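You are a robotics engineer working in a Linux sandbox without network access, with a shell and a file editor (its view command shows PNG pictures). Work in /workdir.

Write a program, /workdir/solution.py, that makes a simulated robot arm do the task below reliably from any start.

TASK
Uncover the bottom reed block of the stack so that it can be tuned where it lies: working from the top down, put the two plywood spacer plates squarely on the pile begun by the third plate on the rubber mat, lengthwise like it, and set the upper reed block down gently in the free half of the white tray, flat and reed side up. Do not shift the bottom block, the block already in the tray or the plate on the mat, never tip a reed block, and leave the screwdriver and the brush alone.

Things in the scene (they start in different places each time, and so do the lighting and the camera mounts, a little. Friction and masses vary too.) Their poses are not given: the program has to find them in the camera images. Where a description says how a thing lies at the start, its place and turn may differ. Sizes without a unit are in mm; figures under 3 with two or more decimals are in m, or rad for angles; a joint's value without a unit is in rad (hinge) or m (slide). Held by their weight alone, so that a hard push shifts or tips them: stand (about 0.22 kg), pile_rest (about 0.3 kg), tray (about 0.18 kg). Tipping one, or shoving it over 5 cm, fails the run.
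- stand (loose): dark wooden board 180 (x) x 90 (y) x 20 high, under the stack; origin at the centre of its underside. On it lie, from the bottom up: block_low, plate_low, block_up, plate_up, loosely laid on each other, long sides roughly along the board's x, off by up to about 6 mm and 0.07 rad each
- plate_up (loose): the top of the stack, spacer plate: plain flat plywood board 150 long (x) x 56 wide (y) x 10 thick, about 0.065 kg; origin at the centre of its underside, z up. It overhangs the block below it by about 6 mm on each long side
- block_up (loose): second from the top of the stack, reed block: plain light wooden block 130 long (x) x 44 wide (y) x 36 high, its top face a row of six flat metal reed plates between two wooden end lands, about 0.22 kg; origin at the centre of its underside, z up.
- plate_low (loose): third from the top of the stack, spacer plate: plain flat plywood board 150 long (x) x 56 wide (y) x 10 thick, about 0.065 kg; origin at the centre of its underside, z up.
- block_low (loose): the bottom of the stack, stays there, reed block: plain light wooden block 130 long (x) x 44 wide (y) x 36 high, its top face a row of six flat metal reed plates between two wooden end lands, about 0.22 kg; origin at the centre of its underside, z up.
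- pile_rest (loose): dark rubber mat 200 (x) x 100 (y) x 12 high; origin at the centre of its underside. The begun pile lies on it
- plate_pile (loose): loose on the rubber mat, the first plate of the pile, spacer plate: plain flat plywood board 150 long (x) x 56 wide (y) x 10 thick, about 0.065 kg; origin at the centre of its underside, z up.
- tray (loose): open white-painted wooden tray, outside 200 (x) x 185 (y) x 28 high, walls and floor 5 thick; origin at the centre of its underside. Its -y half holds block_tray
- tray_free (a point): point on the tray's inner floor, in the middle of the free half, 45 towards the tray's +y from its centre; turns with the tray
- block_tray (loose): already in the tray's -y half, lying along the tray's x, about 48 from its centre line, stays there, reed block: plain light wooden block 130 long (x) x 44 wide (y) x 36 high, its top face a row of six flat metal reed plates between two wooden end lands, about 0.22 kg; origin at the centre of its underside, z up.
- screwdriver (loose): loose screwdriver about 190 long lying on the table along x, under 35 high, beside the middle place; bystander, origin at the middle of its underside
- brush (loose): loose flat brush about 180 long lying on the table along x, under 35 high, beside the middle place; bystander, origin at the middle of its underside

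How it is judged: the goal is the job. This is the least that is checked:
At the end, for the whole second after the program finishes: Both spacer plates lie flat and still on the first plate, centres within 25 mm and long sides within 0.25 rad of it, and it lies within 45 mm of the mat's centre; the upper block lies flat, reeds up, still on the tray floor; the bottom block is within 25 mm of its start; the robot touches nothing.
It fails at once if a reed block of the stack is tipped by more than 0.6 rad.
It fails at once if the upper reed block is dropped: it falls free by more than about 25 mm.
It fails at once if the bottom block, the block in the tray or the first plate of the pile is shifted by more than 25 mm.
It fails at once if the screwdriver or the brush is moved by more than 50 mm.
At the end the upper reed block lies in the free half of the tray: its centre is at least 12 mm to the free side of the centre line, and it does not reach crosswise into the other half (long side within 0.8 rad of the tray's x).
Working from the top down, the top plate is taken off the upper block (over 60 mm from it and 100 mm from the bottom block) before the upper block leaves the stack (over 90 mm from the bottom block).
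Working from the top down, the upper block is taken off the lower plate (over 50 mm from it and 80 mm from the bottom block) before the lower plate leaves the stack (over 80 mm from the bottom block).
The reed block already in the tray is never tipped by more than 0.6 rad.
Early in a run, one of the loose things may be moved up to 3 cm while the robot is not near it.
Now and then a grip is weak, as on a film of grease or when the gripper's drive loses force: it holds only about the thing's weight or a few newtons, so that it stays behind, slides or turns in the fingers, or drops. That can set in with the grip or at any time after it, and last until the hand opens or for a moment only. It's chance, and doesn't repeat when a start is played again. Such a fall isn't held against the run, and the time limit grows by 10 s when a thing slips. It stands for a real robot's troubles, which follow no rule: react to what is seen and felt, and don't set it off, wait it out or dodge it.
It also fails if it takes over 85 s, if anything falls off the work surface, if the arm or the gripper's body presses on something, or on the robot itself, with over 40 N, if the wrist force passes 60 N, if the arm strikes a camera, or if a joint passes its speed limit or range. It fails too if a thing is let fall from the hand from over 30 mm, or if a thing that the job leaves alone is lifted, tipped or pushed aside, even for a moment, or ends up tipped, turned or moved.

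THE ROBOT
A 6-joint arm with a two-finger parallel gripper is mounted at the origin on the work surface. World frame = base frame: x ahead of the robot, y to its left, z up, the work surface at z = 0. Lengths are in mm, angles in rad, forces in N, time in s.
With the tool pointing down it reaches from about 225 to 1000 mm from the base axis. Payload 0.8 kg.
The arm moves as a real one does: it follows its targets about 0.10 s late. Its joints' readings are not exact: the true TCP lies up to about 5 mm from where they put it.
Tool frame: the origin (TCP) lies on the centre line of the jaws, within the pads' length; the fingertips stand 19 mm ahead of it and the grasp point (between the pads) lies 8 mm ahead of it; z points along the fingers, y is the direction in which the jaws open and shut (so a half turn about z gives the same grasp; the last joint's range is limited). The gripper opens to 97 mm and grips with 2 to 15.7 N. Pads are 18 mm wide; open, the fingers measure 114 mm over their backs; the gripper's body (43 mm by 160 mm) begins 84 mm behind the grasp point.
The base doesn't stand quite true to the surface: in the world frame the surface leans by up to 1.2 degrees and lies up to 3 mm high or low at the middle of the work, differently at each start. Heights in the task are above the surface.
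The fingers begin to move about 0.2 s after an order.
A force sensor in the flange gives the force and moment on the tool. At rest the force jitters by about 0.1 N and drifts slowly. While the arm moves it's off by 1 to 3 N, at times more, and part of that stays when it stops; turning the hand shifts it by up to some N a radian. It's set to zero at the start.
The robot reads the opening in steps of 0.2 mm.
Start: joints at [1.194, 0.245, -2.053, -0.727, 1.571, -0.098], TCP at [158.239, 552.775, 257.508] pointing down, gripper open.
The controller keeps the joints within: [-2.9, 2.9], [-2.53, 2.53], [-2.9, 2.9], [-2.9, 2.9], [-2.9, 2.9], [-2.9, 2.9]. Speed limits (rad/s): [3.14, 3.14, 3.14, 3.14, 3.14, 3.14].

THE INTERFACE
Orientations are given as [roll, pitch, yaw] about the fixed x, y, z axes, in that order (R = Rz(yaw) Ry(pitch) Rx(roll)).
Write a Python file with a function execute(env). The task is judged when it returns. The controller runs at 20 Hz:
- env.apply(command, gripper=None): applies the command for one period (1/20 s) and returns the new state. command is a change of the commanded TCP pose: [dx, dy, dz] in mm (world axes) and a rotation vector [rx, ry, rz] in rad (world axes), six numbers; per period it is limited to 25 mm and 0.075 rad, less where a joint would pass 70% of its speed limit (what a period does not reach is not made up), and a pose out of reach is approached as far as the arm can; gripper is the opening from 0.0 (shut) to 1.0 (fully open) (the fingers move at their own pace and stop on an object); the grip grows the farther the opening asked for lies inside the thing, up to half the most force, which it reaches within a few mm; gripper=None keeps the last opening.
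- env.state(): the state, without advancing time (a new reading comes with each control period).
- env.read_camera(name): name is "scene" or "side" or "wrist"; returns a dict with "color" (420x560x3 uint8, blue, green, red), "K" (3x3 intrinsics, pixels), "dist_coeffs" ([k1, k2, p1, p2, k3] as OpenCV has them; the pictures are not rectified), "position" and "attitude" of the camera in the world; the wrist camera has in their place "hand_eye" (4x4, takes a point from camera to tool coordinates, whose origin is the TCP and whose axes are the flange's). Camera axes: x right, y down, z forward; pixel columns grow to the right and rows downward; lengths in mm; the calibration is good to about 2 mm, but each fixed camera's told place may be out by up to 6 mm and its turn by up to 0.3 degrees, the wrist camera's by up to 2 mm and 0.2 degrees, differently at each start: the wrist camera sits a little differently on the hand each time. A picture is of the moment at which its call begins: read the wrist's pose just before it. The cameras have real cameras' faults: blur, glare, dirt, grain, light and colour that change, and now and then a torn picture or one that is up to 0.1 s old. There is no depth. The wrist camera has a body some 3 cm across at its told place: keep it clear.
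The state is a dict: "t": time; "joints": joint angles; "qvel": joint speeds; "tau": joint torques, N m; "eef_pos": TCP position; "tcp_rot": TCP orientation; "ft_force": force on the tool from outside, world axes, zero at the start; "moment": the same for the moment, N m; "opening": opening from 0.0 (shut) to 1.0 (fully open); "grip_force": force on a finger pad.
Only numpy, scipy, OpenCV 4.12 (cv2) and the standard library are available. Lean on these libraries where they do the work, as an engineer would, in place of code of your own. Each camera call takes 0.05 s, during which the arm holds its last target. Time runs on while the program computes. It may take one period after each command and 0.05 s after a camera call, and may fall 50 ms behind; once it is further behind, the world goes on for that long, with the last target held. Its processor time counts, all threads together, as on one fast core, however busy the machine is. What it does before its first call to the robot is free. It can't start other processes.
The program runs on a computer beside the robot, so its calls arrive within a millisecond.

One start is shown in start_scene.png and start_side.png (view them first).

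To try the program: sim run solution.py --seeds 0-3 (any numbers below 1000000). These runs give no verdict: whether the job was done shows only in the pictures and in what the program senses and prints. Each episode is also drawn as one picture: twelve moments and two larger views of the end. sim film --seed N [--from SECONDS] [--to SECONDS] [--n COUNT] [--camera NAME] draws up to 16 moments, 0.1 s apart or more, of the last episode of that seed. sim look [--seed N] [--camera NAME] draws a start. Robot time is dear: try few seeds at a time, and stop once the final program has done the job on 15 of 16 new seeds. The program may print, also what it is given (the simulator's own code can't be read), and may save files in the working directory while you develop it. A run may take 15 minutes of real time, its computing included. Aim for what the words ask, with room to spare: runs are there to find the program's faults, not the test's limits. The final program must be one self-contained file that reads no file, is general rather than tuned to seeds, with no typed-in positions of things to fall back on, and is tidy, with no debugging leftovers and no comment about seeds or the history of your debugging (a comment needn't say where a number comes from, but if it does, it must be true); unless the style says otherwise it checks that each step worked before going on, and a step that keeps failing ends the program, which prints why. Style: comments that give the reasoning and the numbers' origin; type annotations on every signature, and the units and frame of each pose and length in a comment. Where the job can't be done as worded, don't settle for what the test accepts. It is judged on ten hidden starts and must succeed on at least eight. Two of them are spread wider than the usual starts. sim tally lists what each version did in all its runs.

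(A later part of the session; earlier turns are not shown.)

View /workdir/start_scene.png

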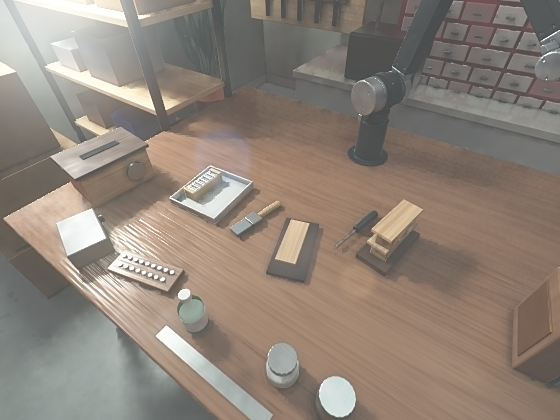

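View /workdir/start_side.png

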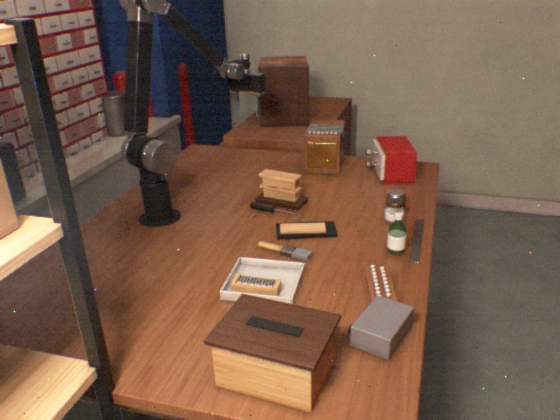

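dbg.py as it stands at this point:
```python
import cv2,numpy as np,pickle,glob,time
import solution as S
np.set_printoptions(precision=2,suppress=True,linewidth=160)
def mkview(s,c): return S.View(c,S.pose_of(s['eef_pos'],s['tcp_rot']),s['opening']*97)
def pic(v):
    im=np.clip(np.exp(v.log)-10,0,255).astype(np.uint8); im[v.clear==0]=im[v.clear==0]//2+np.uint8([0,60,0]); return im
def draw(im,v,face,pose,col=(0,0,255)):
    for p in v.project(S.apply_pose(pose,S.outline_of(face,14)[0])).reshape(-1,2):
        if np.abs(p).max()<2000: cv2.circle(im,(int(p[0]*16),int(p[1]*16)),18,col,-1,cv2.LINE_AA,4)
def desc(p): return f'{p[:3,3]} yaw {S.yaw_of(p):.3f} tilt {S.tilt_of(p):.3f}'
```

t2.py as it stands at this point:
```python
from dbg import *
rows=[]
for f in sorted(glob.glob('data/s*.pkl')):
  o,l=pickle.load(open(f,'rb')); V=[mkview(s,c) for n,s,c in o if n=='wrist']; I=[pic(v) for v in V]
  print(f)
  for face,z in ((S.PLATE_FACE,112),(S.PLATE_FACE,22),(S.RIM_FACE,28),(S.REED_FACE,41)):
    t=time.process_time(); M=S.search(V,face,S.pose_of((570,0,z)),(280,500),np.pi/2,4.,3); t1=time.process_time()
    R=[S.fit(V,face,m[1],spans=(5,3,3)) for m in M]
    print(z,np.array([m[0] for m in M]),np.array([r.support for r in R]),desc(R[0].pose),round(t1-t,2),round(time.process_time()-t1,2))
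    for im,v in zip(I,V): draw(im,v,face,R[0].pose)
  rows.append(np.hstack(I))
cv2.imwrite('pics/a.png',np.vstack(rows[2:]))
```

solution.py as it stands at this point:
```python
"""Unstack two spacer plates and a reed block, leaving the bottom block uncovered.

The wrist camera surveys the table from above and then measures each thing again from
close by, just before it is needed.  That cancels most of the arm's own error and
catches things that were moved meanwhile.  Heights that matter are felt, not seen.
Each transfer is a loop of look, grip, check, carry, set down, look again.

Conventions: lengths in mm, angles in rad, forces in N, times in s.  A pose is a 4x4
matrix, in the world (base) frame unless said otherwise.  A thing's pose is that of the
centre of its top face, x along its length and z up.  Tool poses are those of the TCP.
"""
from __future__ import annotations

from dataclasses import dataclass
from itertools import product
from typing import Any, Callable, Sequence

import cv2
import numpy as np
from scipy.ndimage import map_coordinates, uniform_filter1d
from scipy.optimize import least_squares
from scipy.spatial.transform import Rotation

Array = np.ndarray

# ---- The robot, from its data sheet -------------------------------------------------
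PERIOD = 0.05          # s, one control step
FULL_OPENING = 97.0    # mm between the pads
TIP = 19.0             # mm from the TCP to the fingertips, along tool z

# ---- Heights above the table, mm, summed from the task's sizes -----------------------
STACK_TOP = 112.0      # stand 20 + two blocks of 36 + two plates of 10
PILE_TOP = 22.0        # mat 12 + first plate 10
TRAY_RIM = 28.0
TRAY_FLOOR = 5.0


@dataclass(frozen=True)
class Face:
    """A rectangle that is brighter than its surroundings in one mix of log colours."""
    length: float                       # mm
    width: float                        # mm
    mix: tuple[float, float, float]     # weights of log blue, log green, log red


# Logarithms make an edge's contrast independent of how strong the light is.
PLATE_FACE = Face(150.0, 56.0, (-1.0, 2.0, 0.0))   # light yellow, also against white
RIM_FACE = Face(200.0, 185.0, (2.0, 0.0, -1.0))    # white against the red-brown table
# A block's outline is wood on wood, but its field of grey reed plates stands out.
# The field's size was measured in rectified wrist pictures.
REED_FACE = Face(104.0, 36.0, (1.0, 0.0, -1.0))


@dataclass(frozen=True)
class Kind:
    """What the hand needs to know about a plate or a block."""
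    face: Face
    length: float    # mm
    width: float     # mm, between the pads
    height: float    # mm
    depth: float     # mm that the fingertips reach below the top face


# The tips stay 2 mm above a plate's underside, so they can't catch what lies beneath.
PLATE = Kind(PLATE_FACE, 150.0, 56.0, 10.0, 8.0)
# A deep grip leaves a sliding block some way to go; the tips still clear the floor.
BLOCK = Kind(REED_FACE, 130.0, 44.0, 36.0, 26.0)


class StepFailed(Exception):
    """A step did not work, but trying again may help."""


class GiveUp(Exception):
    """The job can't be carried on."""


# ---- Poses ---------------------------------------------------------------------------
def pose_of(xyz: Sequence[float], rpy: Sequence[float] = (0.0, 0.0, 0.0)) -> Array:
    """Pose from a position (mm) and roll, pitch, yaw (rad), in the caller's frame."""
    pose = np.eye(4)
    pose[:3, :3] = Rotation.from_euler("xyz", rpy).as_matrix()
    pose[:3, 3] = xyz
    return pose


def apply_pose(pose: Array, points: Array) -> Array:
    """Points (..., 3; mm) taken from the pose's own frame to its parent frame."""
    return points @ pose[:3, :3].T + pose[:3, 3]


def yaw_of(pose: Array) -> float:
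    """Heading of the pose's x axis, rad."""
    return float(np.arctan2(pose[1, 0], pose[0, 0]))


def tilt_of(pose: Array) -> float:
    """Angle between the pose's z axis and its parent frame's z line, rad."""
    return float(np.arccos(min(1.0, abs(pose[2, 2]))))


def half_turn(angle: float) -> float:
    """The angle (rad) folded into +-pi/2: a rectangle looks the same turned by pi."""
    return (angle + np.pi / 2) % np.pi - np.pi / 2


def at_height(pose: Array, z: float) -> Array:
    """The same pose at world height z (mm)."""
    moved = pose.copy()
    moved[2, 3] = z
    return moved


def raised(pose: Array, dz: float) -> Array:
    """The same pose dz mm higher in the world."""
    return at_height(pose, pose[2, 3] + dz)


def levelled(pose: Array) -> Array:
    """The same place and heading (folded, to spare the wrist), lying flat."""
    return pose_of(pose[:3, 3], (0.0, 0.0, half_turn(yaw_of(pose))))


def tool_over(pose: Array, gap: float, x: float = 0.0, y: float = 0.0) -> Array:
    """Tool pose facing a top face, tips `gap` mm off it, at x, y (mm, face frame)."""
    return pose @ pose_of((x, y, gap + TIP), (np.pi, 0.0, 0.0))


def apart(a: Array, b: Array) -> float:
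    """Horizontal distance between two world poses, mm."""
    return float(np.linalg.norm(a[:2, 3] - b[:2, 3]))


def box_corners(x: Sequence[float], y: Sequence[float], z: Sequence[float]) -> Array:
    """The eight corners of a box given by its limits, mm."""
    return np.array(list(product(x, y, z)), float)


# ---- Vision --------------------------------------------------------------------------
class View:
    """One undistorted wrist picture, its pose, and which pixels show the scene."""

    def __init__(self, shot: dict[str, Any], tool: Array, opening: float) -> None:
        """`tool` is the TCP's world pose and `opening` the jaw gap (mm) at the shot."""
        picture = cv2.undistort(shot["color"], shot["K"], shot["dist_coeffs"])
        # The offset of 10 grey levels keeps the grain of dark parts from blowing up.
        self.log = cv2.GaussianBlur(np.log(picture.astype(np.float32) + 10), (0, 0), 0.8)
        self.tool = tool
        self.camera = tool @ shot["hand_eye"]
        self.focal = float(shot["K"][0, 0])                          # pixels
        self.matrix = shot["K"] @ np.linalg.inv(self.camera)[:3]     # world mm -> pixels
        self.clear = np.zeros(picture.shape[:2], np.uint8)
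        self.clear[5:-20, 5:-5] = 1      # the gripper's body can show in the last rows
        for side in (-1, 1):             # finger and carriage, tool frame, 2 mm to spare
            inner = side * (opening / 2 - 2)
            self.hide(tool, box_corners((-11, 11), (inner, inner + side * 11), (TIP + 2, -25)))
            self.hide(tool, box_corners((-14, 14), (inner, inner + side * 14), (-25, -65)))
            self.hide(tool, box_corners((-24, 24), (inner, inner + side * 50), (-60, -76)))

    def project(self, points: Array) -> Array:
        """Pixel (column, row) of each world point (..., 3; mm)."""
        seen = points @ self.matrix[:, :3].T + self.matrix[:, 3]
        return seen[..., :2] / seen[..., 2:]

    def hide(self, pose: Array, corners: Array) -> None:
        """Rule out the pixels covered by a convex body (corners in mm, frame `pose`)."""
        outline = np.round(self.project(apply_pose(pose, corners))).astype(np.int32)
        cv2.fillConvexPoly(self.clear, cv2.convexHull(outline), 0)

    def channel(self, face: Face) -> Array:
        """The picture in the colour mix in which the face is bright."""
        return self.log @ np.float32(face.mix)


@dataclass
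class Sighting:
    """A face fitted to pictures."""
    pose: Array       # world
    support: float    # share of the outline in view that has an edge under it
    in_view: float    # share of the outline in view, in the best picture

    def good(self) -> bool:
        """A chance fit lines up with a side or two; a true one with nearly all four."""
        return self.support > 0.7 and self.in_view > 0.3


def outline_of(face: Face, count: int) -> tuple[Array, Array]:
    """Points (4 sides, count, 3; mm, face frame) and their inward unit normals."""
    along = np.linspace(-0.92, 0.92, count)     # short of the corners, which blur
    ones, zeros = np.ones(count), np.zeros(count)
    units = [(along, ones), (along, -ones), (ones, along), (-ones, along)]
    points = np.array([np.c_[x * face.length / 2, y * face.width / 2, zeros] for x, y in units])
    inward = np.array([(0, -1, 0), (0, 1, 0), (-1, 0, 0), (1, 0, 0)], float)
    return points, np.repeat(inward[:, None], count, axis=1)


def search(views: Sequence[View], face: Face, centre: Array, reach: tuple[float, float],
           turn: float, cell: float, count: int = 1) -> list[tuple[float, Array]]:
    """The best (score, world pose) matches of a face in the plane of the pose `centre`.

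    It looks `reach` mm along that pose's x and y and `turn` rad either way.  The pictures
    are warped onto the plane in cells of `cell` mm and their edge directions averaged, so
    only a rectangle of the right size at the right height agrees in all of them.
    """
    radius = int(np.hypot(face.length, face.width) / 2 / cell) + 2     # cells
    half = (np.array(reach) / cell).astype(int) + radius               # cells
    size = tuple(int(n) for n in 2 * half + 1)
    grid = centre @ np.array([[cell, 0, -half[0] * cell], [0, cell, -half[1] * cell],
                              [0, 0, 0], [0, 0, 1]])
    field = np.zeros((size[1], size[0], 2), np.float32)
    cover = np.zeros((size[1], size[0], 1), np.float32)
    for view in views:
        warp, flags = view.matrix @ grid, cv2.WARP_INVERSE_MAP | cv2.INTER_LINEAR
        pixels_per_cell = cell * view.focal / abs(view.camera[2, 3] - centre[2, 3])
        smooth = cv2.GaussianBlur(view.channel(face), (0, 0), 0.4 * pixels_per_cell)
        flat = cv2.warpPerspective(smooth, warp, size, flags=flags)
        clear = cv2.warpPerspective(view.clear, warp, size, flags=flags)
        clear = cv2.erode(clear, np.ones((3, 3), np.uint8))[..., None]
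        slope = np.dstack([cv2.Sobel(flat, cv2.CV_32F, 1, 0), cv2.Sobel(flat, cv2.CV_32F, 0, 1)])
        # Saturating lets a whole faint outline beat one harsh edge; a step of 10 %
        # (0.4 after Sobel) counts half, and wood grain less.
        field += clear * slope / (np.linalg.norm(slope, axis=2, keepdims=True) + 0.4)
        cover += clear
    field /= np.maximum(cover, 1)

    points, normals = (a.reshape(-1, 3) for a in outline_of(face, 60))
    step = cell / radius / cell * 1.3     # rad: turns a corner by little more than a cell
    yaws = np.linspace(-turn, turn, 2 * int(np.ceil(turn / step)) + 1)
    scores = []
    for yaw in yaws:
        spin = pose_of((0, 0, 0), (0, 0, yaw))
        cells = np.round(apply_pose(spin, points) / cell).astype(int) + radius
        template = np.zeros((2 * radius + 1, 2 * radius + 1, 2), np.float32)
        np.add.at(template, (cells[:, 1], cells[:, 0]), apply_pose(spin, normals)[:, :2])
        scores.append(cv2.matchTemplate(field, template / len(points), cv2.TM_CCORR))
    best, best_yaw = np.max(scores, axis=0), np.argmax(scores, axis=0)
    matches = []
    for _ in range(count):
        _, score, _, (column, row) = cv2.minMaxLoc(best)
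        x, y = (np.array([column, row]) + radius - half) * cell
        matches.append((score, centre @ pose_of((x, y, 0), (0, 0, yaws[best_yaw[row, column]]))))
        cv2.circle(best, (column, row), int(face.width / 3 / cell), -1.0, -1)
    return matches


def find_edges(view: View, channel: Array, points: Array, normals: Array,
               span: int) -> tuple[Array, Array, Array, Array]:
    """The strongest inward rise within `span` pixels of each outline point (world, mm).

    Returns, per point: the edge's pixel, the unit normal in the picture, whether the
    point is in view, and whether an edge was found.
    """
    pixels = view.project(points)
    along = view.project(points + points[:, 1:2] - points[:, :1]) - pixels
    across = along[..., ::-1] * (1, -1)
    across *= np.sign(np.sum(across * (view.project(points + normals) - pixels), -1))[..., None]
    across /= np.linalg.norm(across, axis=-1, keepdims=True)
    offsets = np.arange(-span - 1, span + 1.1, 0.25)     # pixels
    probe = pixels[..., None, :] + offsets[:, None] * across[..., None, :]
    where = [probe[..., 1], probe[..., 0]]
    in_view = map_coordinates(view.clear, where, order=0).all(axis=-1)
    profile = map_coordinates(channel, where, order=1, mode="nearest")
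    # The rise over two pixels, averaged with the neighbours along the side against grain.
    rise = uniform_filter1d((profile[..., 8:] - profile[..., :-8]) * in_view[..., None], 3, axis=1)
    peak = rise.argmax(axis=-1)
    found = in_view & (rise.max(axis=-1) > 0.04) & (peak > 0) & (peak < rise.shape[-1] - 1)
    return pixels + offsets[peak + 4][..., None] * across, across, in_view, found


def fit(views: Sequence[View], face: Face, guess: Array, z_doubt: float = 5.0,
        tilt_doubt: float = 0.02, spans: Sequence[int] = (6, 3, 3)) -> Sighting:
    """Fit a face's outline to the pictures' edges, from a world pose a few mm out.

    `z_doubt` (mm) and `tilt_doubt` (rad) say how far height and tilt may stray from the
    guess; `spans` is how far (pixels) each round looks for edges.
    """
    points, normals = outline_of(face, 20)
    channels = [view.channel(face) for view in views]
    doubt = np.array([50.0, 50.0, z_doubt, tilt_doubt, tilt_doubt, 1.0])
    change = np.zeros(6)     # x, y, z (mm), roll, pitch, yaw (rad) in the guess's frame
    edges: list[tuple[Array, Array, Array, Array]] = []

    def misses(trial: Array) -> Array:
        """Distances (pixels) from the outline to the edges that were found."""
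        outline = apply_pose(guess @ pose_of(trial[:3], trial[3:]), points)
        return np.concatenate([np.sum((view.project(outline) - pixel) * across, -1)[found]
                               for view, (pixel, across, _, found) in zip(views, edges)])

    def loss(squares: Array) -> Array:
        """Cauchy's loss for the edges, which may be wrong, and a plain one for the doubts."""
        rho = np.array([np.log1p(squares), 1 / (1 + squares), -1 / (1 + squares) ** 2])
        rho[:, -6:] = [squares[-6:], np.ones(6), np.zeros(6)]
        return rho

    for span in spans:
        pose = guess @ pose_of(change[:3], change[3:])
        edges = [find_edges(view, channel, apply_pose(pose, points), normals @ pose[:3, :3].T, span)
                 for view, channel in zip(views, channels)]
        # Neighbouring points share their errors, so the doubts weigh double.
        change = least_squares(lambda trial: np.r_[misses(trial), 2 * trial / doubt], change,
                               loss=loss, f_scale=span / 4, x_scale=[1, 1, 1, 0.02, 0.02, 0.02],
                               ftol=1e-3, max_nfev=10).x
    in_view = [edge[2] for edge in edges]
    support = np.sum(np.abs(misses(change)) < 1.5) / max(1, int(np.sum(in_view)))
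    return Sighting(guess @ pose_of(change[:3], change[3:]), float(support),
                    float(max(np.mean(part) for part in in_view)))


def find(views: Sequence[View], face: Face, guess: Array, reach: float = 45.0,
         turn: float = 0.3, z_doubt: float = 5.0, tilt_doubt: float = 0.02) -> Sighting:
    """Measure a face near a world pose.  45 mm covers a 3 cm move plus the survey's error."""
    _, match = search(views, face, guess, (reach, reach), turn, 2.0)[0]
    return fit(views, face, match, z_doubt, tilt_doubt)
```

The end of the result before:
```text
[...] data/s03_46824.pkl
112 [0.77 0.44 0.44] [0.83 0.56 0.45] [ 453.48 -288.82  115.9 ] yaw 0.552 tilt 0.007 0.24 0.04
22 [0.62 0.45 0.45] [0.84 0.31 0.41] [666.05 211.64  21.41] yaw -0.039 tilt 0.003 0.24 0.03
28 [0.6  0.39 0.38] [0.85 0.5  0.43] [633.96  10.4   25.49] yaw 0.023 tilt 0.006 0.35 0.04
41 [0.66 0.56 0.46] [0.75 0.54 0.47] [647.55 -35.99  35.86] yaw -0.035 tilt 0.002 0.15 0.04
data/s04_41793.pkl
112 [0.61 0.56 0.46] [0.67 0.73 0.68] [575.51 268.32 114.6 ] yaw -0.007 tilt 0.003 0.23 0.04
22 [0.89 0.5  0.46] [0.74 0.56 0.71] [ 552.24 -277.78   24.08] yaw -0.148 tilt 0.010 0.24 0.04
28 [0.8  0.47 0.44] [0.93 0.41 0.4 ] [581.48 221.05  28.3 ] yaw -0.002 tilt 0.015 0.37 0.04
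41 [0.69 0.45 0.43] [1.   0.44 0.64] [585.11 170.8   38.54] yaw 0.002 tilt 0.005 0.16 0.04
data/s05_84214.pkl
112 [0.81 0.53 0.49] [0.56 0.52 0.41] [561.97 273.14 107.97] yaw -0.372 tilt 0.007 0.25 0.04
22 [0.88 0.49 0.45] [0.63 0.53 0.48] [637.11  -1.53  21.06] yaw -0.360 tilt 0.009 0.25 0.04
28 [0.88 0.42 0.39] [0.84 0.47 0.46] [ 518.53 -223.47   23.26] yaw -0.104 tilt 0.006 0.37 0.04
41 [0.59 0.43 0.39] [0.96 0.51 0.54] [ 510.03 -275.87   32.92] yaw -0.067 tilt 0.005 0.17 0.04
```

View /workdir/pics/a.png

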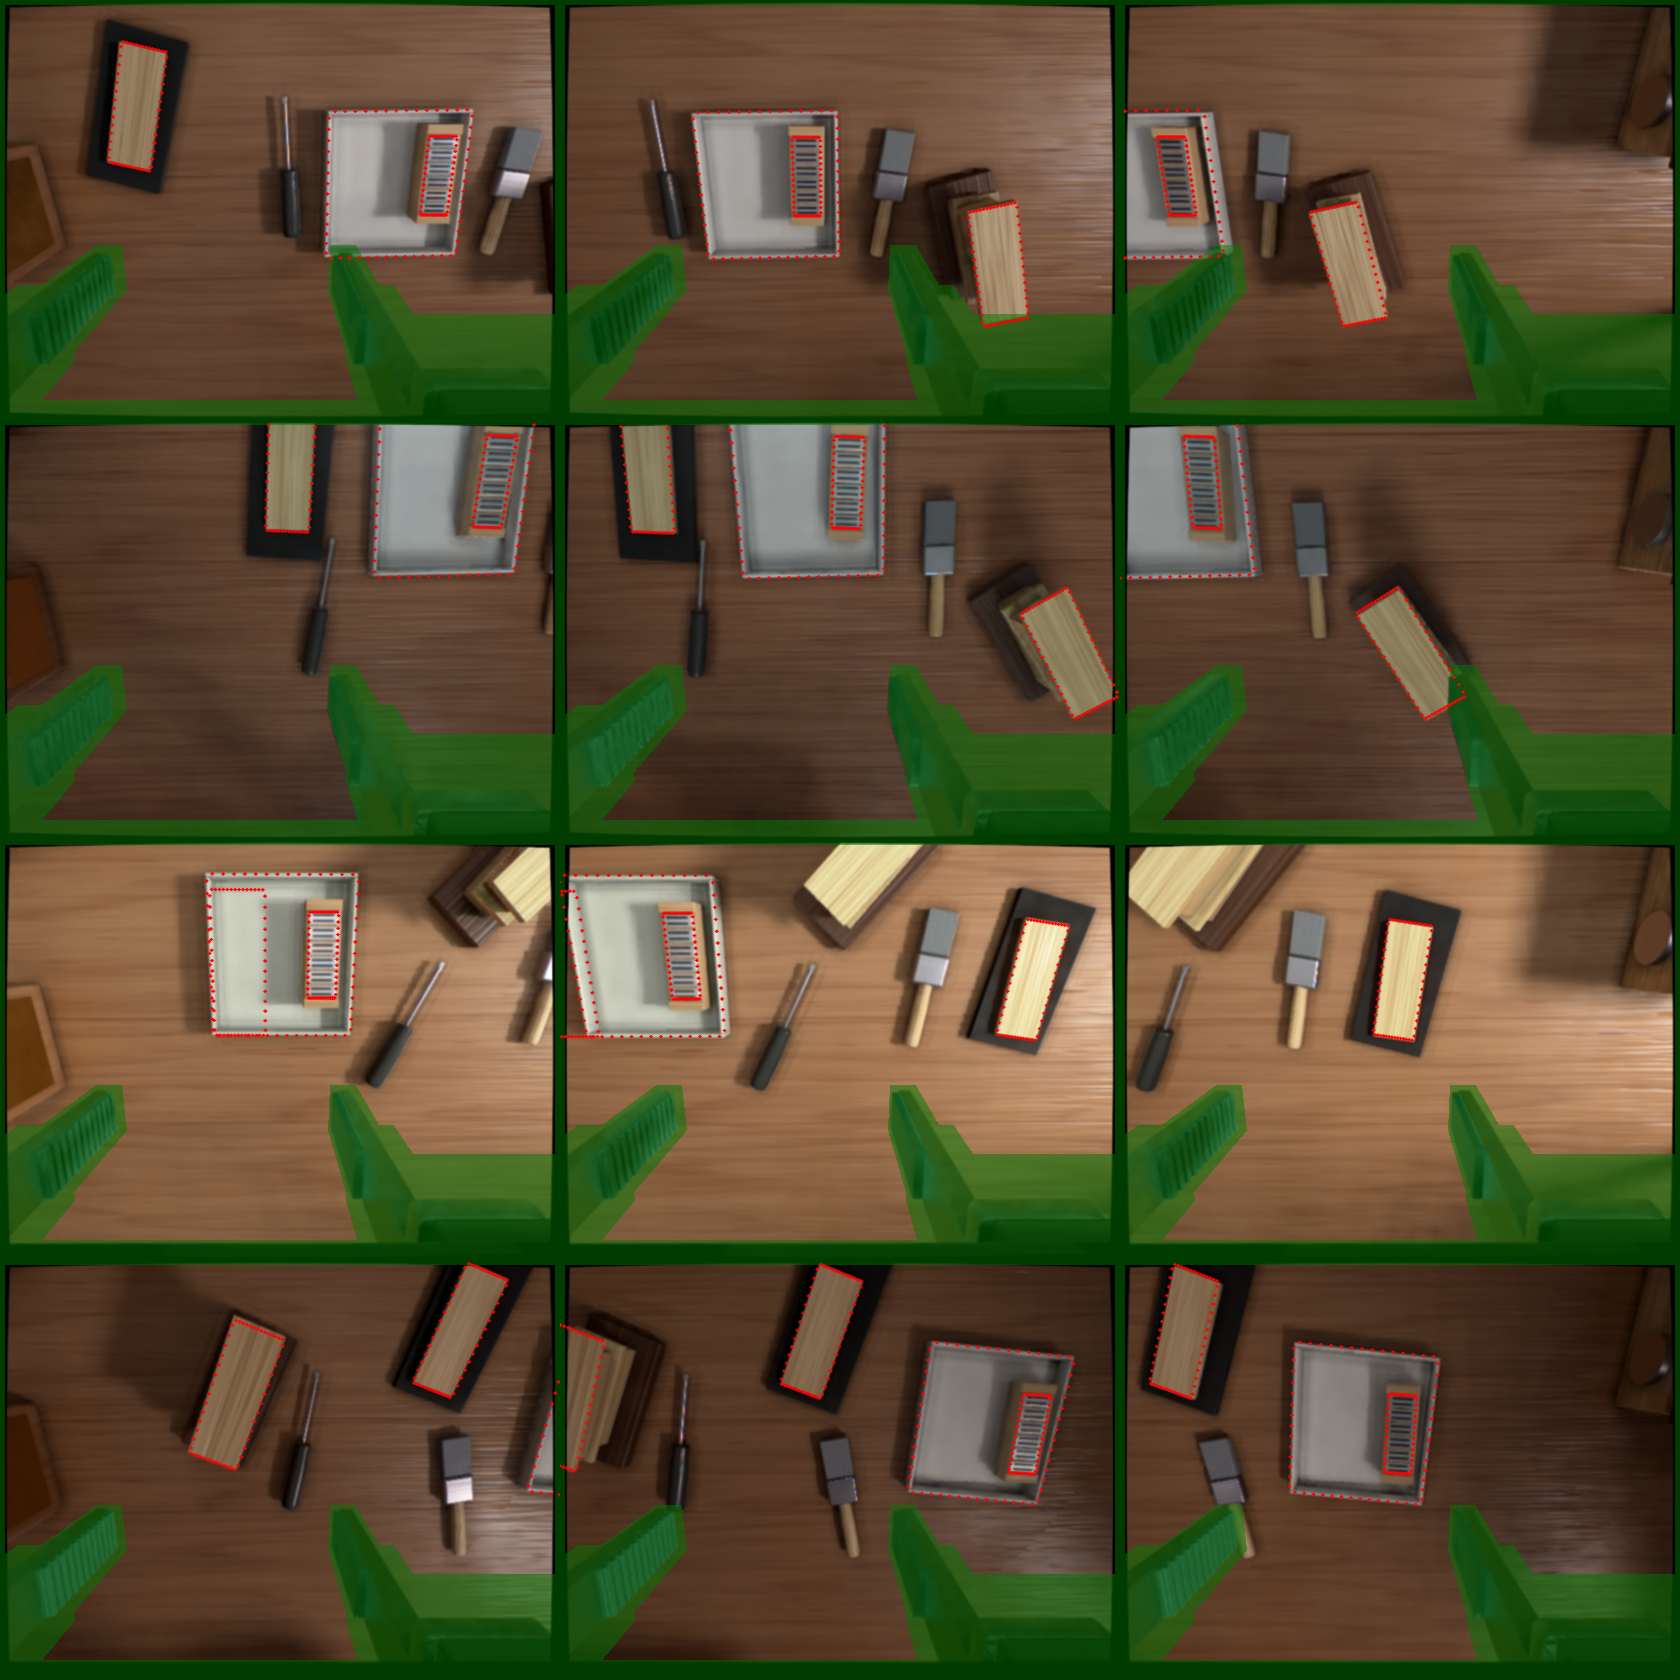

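```bash
cd /workdir; python3 - <<'E'
s=open('solution.py').read()
s=s.replace("self.clear[5:-20, 5:-5] = 1      # the gripper's body can show in the last rows","self.clear[7:-20, 9:-9] = 1      # less the undistorted border and the gripper's body")
s=s.replace("box_corners((-24, 24), (inner, inner + side * 50), (-60, -76))","box_corners((-14, 14), (inner, inner + side * 50), (-60, -76))")
s=s.replace("box_corners((-14, 14), (inner, inner + side * 14), (-25, -65))","box_corners((-12, 12), (inner, inner + side * 13), (-25, -65))")
s=s.replace("step = cell / radius / cell * 1.3 ","step = 1.3 / radius ")
s+='''

# ---- Motion --------------------------------------------------------------------------
class Arm:
    """Smooth moves, moves that stop on contact, the gripper and the wrist camera."""

    def __init__(self, env: Any) -> None:
        self.env = env
        self.state = env.state()
        self.target = self.tool()            # commanded TCP pose, world
        self.jaws = FULL_OPENING             # commanded gap, mm
        self.held_gap: float | None = None   # gap (mm) at which a thing was gripped

    def tool(self) -> Array:
        """The measured TCP pose, world."""
        return pose_of(self.state["eef_pos"], self.state["tcp_rot"])

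    def gap(self) -> float:
        """The measured gap between the pads, mm."""
        return float(self.state["opening"]) * FULL_OPENING

    def step(self, change: Array) -> None:
        """Shift (mm) and turn (rotation vector) the target, world axes, for one period."""
        self.state = self.env.apply(change, gripper=self.jaws / FULL_OPENING)
        self.target[:3, 3] += change[:3]
        self.target[:3, :3] = Rotation.from_rotvec(change[3:]).as_matrix() @ self.target[:3, :3]
        if self.held_gap is not None and self.gap() < self.held_gap - 6:
            self.held_gap = None
            raise StepFailed("it slipped out of the fingers")

    def wait(self, seconds: float) -> Array:
        """Hold still; returns the mean force (N, world axes) of the last 0.15 s."""
        forces = []
        for _ in range(round(seconds / PERIOD)):
            self.step(np.zeros(6))
            forces.append(self.state["ft_force"])
        return np.mean(forces[-3:], axis=0)

    def move(self, goal: Array, speed: float = 470.0, accel: float = 1500.0,
             guard: float = 20.0) -> None:
        """Go straight to a world pose with a half-cosine profile (peak mm/s and mm/s^2).

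        It stops if the push along the fingers grows by more than `guard` N.
        """
        shift = goal[:3, 3] - self.target[:3, 3]
        turn = Rotation.from_matrix(goal[:3, :3] @ self.target[:3, :3].T).as_rotvec()
        # A radian counts as 340 mm, which keeps the turn under the controller's 1.5 rad/s.
        way = max(np.linalg.norm(shift), 340 * np.linalg.norm(turn))
        seconds = max(np.pi / 2 * way / speed, np.pi * np.sqrt(way / 2 / accel), 2 * PERIOD)
        progress = (1 - np.cos(np.linspace(0, np.pi, int(np.ceil(seconds / PERIOD)) + 1))) / 2
        before = self.state["ft_force"].copy()
        for share in np.diff(progress):
            self.step(share * np.r_[shift, turn])
            if (before - self.state["ft_force"]) @ self.target[:3, 2] > guard:
                self.step(np.r_[self.state["eef_pos"] - self.target[:3, 3], 0, 0, 0])
                raise StepFailed("the hand ran into something")

    def feel(self, travel: float, force: float, speed: float = 14.0) -> Array:
        """Creep along the fingers (mm/s) until pushed back with `force` N.

        Returns the TCP's world pose at contact, where the arm is left standing.
        """
        rest = self.wait(0.25)
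        ahead = self.target[:3, 2].copy()
        for _ in range(int(travel / speed / PERIOD)):
            self.step(np.r_[ahead * speed * PERIOD, 0, 0, 0])
            if (rest - self.state["ft_force"]) @ ahead > force:
                contact = self.tool()
                # The target runs ahead of the arm; take that lead back before it presses.
                lead = (self.target[:3, 3] - contact[:3, 3]) @ ahead
                self.step(np.r_[-lead * ahead, 0, 0, 0])
                return contact
        raise StepFailed("felt nothing where a surface should be")

    def set_jaws(self, gap: float) -> None:
        """Order a gap (mm) and wait until the fingers are there or have stopped."""
        self.jaws = gap
        gaps = []
        for _ in range(40):
            self.step(np.zeros(6))
            gaps.append(self.gap())
            # They only start after 0.2 s, so standing still means nothing before 0.4 s.
            if abs(gaps[-1] - gap) < 1 or (len(gaps) >= 8 and np.ptp(gaps[-4:]) < 0.3):
                return

    def look(self, settle: float = 0.3) -> View:
        """A wrist picture, after `settle` s: the arm lags 0.1 s and a picture may, too."""
        self.wait(settle)
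        self.state = self.env.state()
        return View(self.env.read_camera("wrist"), self.tool(), self.gap())

    def rise(self, tip_height: float) -> None:
        """Go straight up until the fingertips are at least at this world height, mm."""
        if self.target[2, 3] < tip_height + TIP - 1:
            self.move(at_height(self.target, tip_height + TIP))


# ---- The job -------------------------------------------------------------------------
class Job:
    """What is known about the table, and the steps that change it."""

    def __init__(self, env: Any) -> None:
        self.arm = Arm(env)
        # World poses, filled in by the survey and kept up to date by later looks.
        self.stack = np.eye(4)        # top face of whatever is uppermost on the stack
        self.pile = np.eye(4)         # top face of the pile's uppermost plate
        self.tray = np.eye(4)         # the rim, with +y towards the free half
        self.tray_block = np.eye(4)   # top face of the block that was in the tray

    def say(self, text: str) -> None:
        """Print a line of the log."""
        print(f"{self.arm.state['t']:5.1f} s  {text}")

    def survey(self) -> None:
        """Find tray, pile and stack in three overlapping pictures from above."""
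        views = []
        for y in (270.0, 0.0, -270.0):
            # From here the camera sees x = 250..880 mm and y = +-650 mm between the three.
            self.arm.move(pose_of((570.0, y, 440.0), (np.pi, -0.15, 0.0)))
            views.append(self.arm.look(0.25))
        found: list[Array] = []
        # The most distinct first: parts of it could pass for the things that follow.
        for name, face, z in (("tray", RIM_FACE, TRAY_RIM), ("pile", PLATE_FACE, PILE_TOP),
                              ("stack", PLATE_FACE, STACK_TOP)):
            matches = search(views, face, pose_of((570, 0, z)), (280, 520), np.pi / 2, 4.0, 12)
            fresh = [pose for score, pose in matches
                     if score > 0.4 and all(apart(pose, other) > 110 for other in found)]
            if not fresh:
                raise StepFailed(f"the {name} is not to be seen")
            found.append(levelled(fit(views, face, fresh[0], z_doubt=3.0).pose))
            self.say(f"{name} at {found[-1][:3, 3].round()} mm, turned {yaw_of(found[-1]):.2f}")
        self.tray, self.pile, self.stack = found
        reeds = find(views, REED_FACE, raised(self.tray, TRAY_FLOOR + BLOCK.height - TRAY_RIM), 65.0)
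        self.tray_block = reeds.pose
        side = (np.linalg.inv(self.tray) @ reeds.pose)[1, 3]
        if abs(side) < 25:
            raise StepFailed("can't tell which half of the tray is free")
        if side > 0:
            self.tray = self.tray @ pose_of((0, 0, 0), (0, 0, np.pi))

    def travel(self, goal: Array) -> None:
        """Take the empty hand to a world pose, above the stack's height if it is far."""
        if apart(self.arm.target, goal) > 60:
            clear = self.stack[2, 3] + 25
            self.arm.rise(clear)
            self.arm.move(at_height(goal, max(goal[2, 3], clear + TIP)))
        self.arm.move(goal)

    def measure(self, kind: Kind, guess: Array, z_doubt: float, tilt_doubt: float = 0.02) -> Array:
        """World pose of a thing near `guess`, seen from straight above with an empty hand."""
        self.arm.jaws = FULL_OPENING
        for attempt in range(3):
            # This puts the camera over the face, so no side face shows, with both ends in
            # view and the fingers beside it.  A retry looks from farther off.
            self.travel(tool_over(levelled(guess), 45 + 25 * attempt, -18, 14))
            seen = find([self.arm.look()], kind.face, guess, z_doubt=z_doubt, tilt_doubt=tilt_doubt)
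            if seen.good():
                if apart(seen.pose, guess) < 15:
                    return seen.pose
                guess = seen.pose
        raise StepFailed("it is not where it should be")

    def touch(self, top: Array) -> Array:
        """The top face's pose with its height felt by the fingertips."""
        self.arm.jaws = 20.0
        self.arm.move(tool_over(top, 8.0))
        self.arm.set_jaws(20.0)
        contact = self.arm.feel(18.0, 2.0)
        depth = (np.linalg.inv(top) @ contact)[2, 3] - TIP
        top = top @ pose_of((0, 0, depth))
        self.say(f"felt the top {depth:+.1f} mm from where it was seen")
        self.arm.move(tool_over(top, 5.0))
        return top

    def in_hand(self, kind: Kind, view: View, expected: Array) -> Array:
        """Pose (tool frame) of the held thing, given the one it should have."""
        seen = fit([view], kind.face, view.tool @ expected, 6.0, 0.15, (12, 6, 3))
        if not seen.good():
            raise StepFailed("it has moved in the fingers")
        return np.linalg.inv(view.tool) @ seen.pose

    def pick(self, kind: Kind, top: Array) -> Array:
        """Grip a thing across its middle and lift it a little; returns its pose in the tool."""
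        arm = self.arm
        arm.jaws = kind.width + 22
        arm.move(tool_over(top, 5.0))
        arm.set_jaws(kind.width + 22)
        arm.move(tool_over(top, -kind.depth), speed=70.0, guard=7.0)
        arm.set_jaws(0.0)
        if abs(arm.gap() - kind.width) > 4:
            raise StepFailed(f"the fingers shut to {arm.gap():.0f} mm")
        arm.held_gap = arm.gap()
        gripped = self.in_hand(kind, arm.look(0.05), np.linalg.inv(arm.tool()) @ top)
        arm.move(raised(arm.target, 14.0), accel=400.0)
        lifted = self.in_hand(kind, arm.look(0.25), gripped)
        slip = np.linalg.inv(gripped) @ lifted
        self.say(f"gripped at {arm.gap():.1f} mm, {gripped[:3, 3].round(1)}; slip {slip[2, 3]:.1f} mm, {tilt_of(slip):.3f} rad")
        if abs(slip[2, 3]) > 2.5 or tilt_of(slip) > 0.08:
            # Put it back while it is still over the place that it came from.
            arm.feel(16.0, 3.0, speed=25.0)
            raise StepFailed("it slides in the fingers")
        return lifted

    def goal_for(self, kind: Kind, view: View | None = None) -> Array:
        """World pose that the thing should end in, measured anew in `view` if given."""
        if view is not None:
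            face, known = (PLATE_FACE, self.pile) if kind is PLATE else (RIM_FACE, self.tray)
            seen = find([view], face, known, turn=0.2, z_doubt=2.0)
            self.say(f"place {seen.pose[:3, 3].round(1)} {seen.support:.2f} {seen.in_view:.2f}")
            if not seen.good():
                raise StepFailed("the place to put it is not to be seen")
            if kind is PLATE:
                self.pile = seen.pose
            else:
                self.tray = seen.pose
        if kind is PLATE:
            return levelled(raised(self.pile, PLATE.height))
        # 42 mm out, not 45: the opening fingers get a little more room at the wall.
        return levelled(self.tray @ pose_of((0, 42.0, TRAY_FLOOR + BLOCK.height - TRAY_RIM)))

    def put_down(self, kind: Kind, held: Array) -> Array:
        """Carry the held thing (pose in the tool) to its place; returns its world pose."""
        arm = self.arm
        grip = np.linalg.inv(held)
        goal = self.goal_for(kind)
        lane = max((arm.target @ held)[2, 3], 66.0 + kind.height)
        arm.move(at_height(arm.target @ held, lane) @ grip)
        aside = pose_of((-10.0, 42.0 if kind is PLATE else 0.0, 0.0))
        arm.move(at_height(goal @ aside, lane) @ grip, speed=350.0, accel=700.0)
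        view = arm.look()
        held = self.in_hand(kind, view, held)
        self.say(f"held {held[:3, 3].round(1)} {tilt_of(held):.3f}")
        view.hide(view.tool @ held, box_corners((-kind.length / 2 - 2, kind.length / 2 + 2),
                                                (-kind.width / 2 - 1.5, kind.width / 2 + 1.5),
                                                (0, -kind.height)))
        goal = self.goal_for(kind, view)
        grip = np.linalg.inv(held)
        arm.move(at_height(goal, max(goal[2, 3] + 32, 66.0)) @ grip, accel=700.0)
        arm.move(raised(goal, 9.0) @ grip, accel=700.0, guard=8.0)
        contact = arm.feel(22.0, 2.5 if kind is PLATE else 3.5)
        self.say(f"down {(contact @ held)[2, 3] - goal[2, 3]:.1f}")
        self.let_go(kind)
        return at_height(goal, (contact @ held)[2, 3])

    def let_go(self, kind: Kind) -> None:
        """Open just enough to be free, and draw the fingers back past the top face."""
        self.arm.held_gap = None
        self.arm.set_jaws(kind.width + 12)
        self.arm.move(self.arm.target @ pose_of((0, 0, -kind.depth - 12)))

    def transfer(self, name: str, kind: Kind, feel_top: bool) -> None:
        """Move the stack's top thing to its place."""
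        top = self.measure(kind, self.stack, 5.0 if feel_top else 1.0)
        self.say(f"{name} {top[:3, 3].round(1)} {yaw_of(top):.3f} {tilt_of(top):.3f}")
        top = self.touch(levelled(top)) if feel_top else at_height(levelled(top), self.stack[2, 3])
        self.stack = raised(top, -kind.height)
        held = self.pick(kind, top)
        goal = self.put_down(kind, held)
        lies = self.measure(kind, goal, 2.0)
        self.say(f"lies {apart(lies, goal):.1f} {half_turn(yaw_of(lies) - yaw_of(goal)):.3f} {lies[2, 3] - goal[2, 3]:.1f} {tilt_of(lies):.3f}")
        if kind is PLATE:
            self.pile = at_height(lies, goal[2, 3])


def execute(env: Any) -> None:
    """Do the job, or print why it was given up."""
    cv2.setNumThreads(1)     # processor time counts over all threads
    job = Job(env)
    try:
        job.survey()
        job.transfer("top plate", PLATE, True)
        job.transfer("upper block", BLOCK, False)
        job.transfer("lower plate", PLATE, False)
    except StepFailed as reason:
        job.say(f"giving up: {reason}")
'''
open('solution.py','w').write(s)
E
cat > dev.py <<'E'
import sys,pickle,os,time,traceback,hashlib
sys.path.insert(0,'/workdir')
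import numpy as np, solution as S
def execute(env):
    np.set_printoptions(suppress=True)
    log=[];fits=[];shots=[]
    class E:
        def state(s): return env.state()
        def apply(s,c,gripper=None):
            r=env.apply(c,gripper=gripper); log.append((r,np.array(c),gripper)); return r
        def read_camera(s,n):
            st=env.state(); c=env.read_camera(n); shots.append((st,c)); return c
    f0=S.fit
    def fit(views,face,*a,**k):
        r=f0(views,face,*a,**k); fits.append((len(shots)-1,len(views),(face.length,face.width,face.mix),r.pose,r.support,r.in_view,views[-1].clear)); return r
    S.fit=fit
    try: S.execute(E())
    except Exception: traceback.print_exc(file=sys.stdout)
    S.fit=f0
    n=f'r{time.time_ns()//10**6%10**9}'; print('saved',n)
    pickle.dump((log,shots,fits),open(f'/workdir/data/{n}.pkl','wb'))
E
cat > show.py <<'E'
from dbg import *
import sys
log,shots,fits=pickle.load(open(f'data/{sys.argv[1]}.pkl','rb'))
I=[]
for i,(s,c) in enumerate(shots):
    v=mkview(s,c); F=[f for f in fits if f[0]-f[1]<i<=f[0]]
    if F and F[-1][1]==1: v.clear=F[-1][6]
    im=pic(v)
    for k,f in enumerate(F):
        draw(im,v,S.Face(*f[2]),f[3],[(0,0,255),(255,0,0),(255,0,255)][k%3]); cv2.putText(im,f'{f[4]:.2f} {f[5]:.2f}',(400,25+20*k),0,.6,(255,255,0),2)
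    cv2.putText(im,f'{i} t={s["t"]:.1f}',(10,25),0,.7,(255,255,0),2); I.append(im)
if len(sys.argv)>2: I=I[int(sys.argv[2]):int(sys.argv[3])]
while len(I)%4: I.append(I[0]*0)
cv2.imwrite('pics/a.png',np.vstack([np.hstack(I[i:i+4]) for i in range(0,len(I),4)]))
E
sim run dev.py --seeds 4-5
```

```text
seed 4: ran (13.8 s, 0.95 s of it while the program computed)
  peaks (forces smoothed over 0.04 s; joint_speed as a share of its limit): {'wrist_N': 8.43, 'joint_speed': 0.48}
  printed:
      4.5 s  tray at [582. 221.  28.] mm, turned -0.01
      4.5 s  pile at [ 552. -279.   24.] mm, turned -0.15
      4.5 s  stack at [690. -62. 114.] mm, turned -0.79
      7.2 s  top plate [688.7 -64.2 115.1] -0.775 0.005
      9.1 s  felt the top +1.6 mm from where it was seen
     11.6 s  gripped at 56.0 mm, [0.1 2.7 5.8]; slip -3.5 mm, 0.039 rad
     12.5 s  giving up: felt nothing where a surface should be
    saved r218092228
seed 5: ran (39.53 s, 0.93 s of it while the program computed)
  peaks (forces smoothed over 0.04 s; joint_speed as a share of its limit): {'wrist_N': 8.4, 'joint_speed': 0.36}
  printed:
      4.5 s  tray at [ 519. -224.   23.] mm, turned -0.10
      4.5 s  pile at [637.  -2.  21.] mm, turned -0.36
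      4.5 s  stack at [565. 272. 117.] mm, turned -0.37
      8.0 s  top plate [563.8 271.  119.3] -0.375 0.007
      9.9 s  felt the top +1.2 mm from where it was seen
     12.4 s  gripped at 56.0 mm, [-2.8 -0.4 14. ]; slip 0.1 mm, 0.003 rad
     14.2 s  held [-3.2  1.7  9.4] 0.028
     14.2 s  place [635.9  -3.8  21.7] 1.00 0.54
     16.1 s  down 7.9
     17.5 s  lies 2.1 0.006 -2.9 0.028
     19.4 s  upper block [560.4 278.4 109.6] -0.401 0.020
     22.0 s  gripped at 44.5 mm, [-0.7  0.1 -6. ]; slip -0.4 mm, 0.018 rad
     24.6 s  held [-0.4 -0.1 -4.7] 0.039
     24.6 s  place [ 517.3 -224.    23.9] 0.91 0.57
     26.6 s  down 3.1
     28.1 s  lies 2.2 -0.007 -1.1 0.006
     30.4 s  lower plate [562.1 276.8  74.2] -0.411 0.010
     32.6 s  gripped at 56.2 mm, [-0.2 -0.4 12.1]; slip -0.1 mm, 0.007 rad
     34.4 s  held [-0.6  0.9  9.9] 0.049
     34.4 s  place [638.5  -0.7  39.6] 0.98 0.51
     36.8 s  down -3.1
     38.2 s  lies 1.7 0.010 -1.2 0.010
    saved r218107608
seed 4 drawn, picture: /workdir/pics/film_9_4.png
seed 5 drawn, picture: /workdir/pics/film_9_5.png
2 run
```

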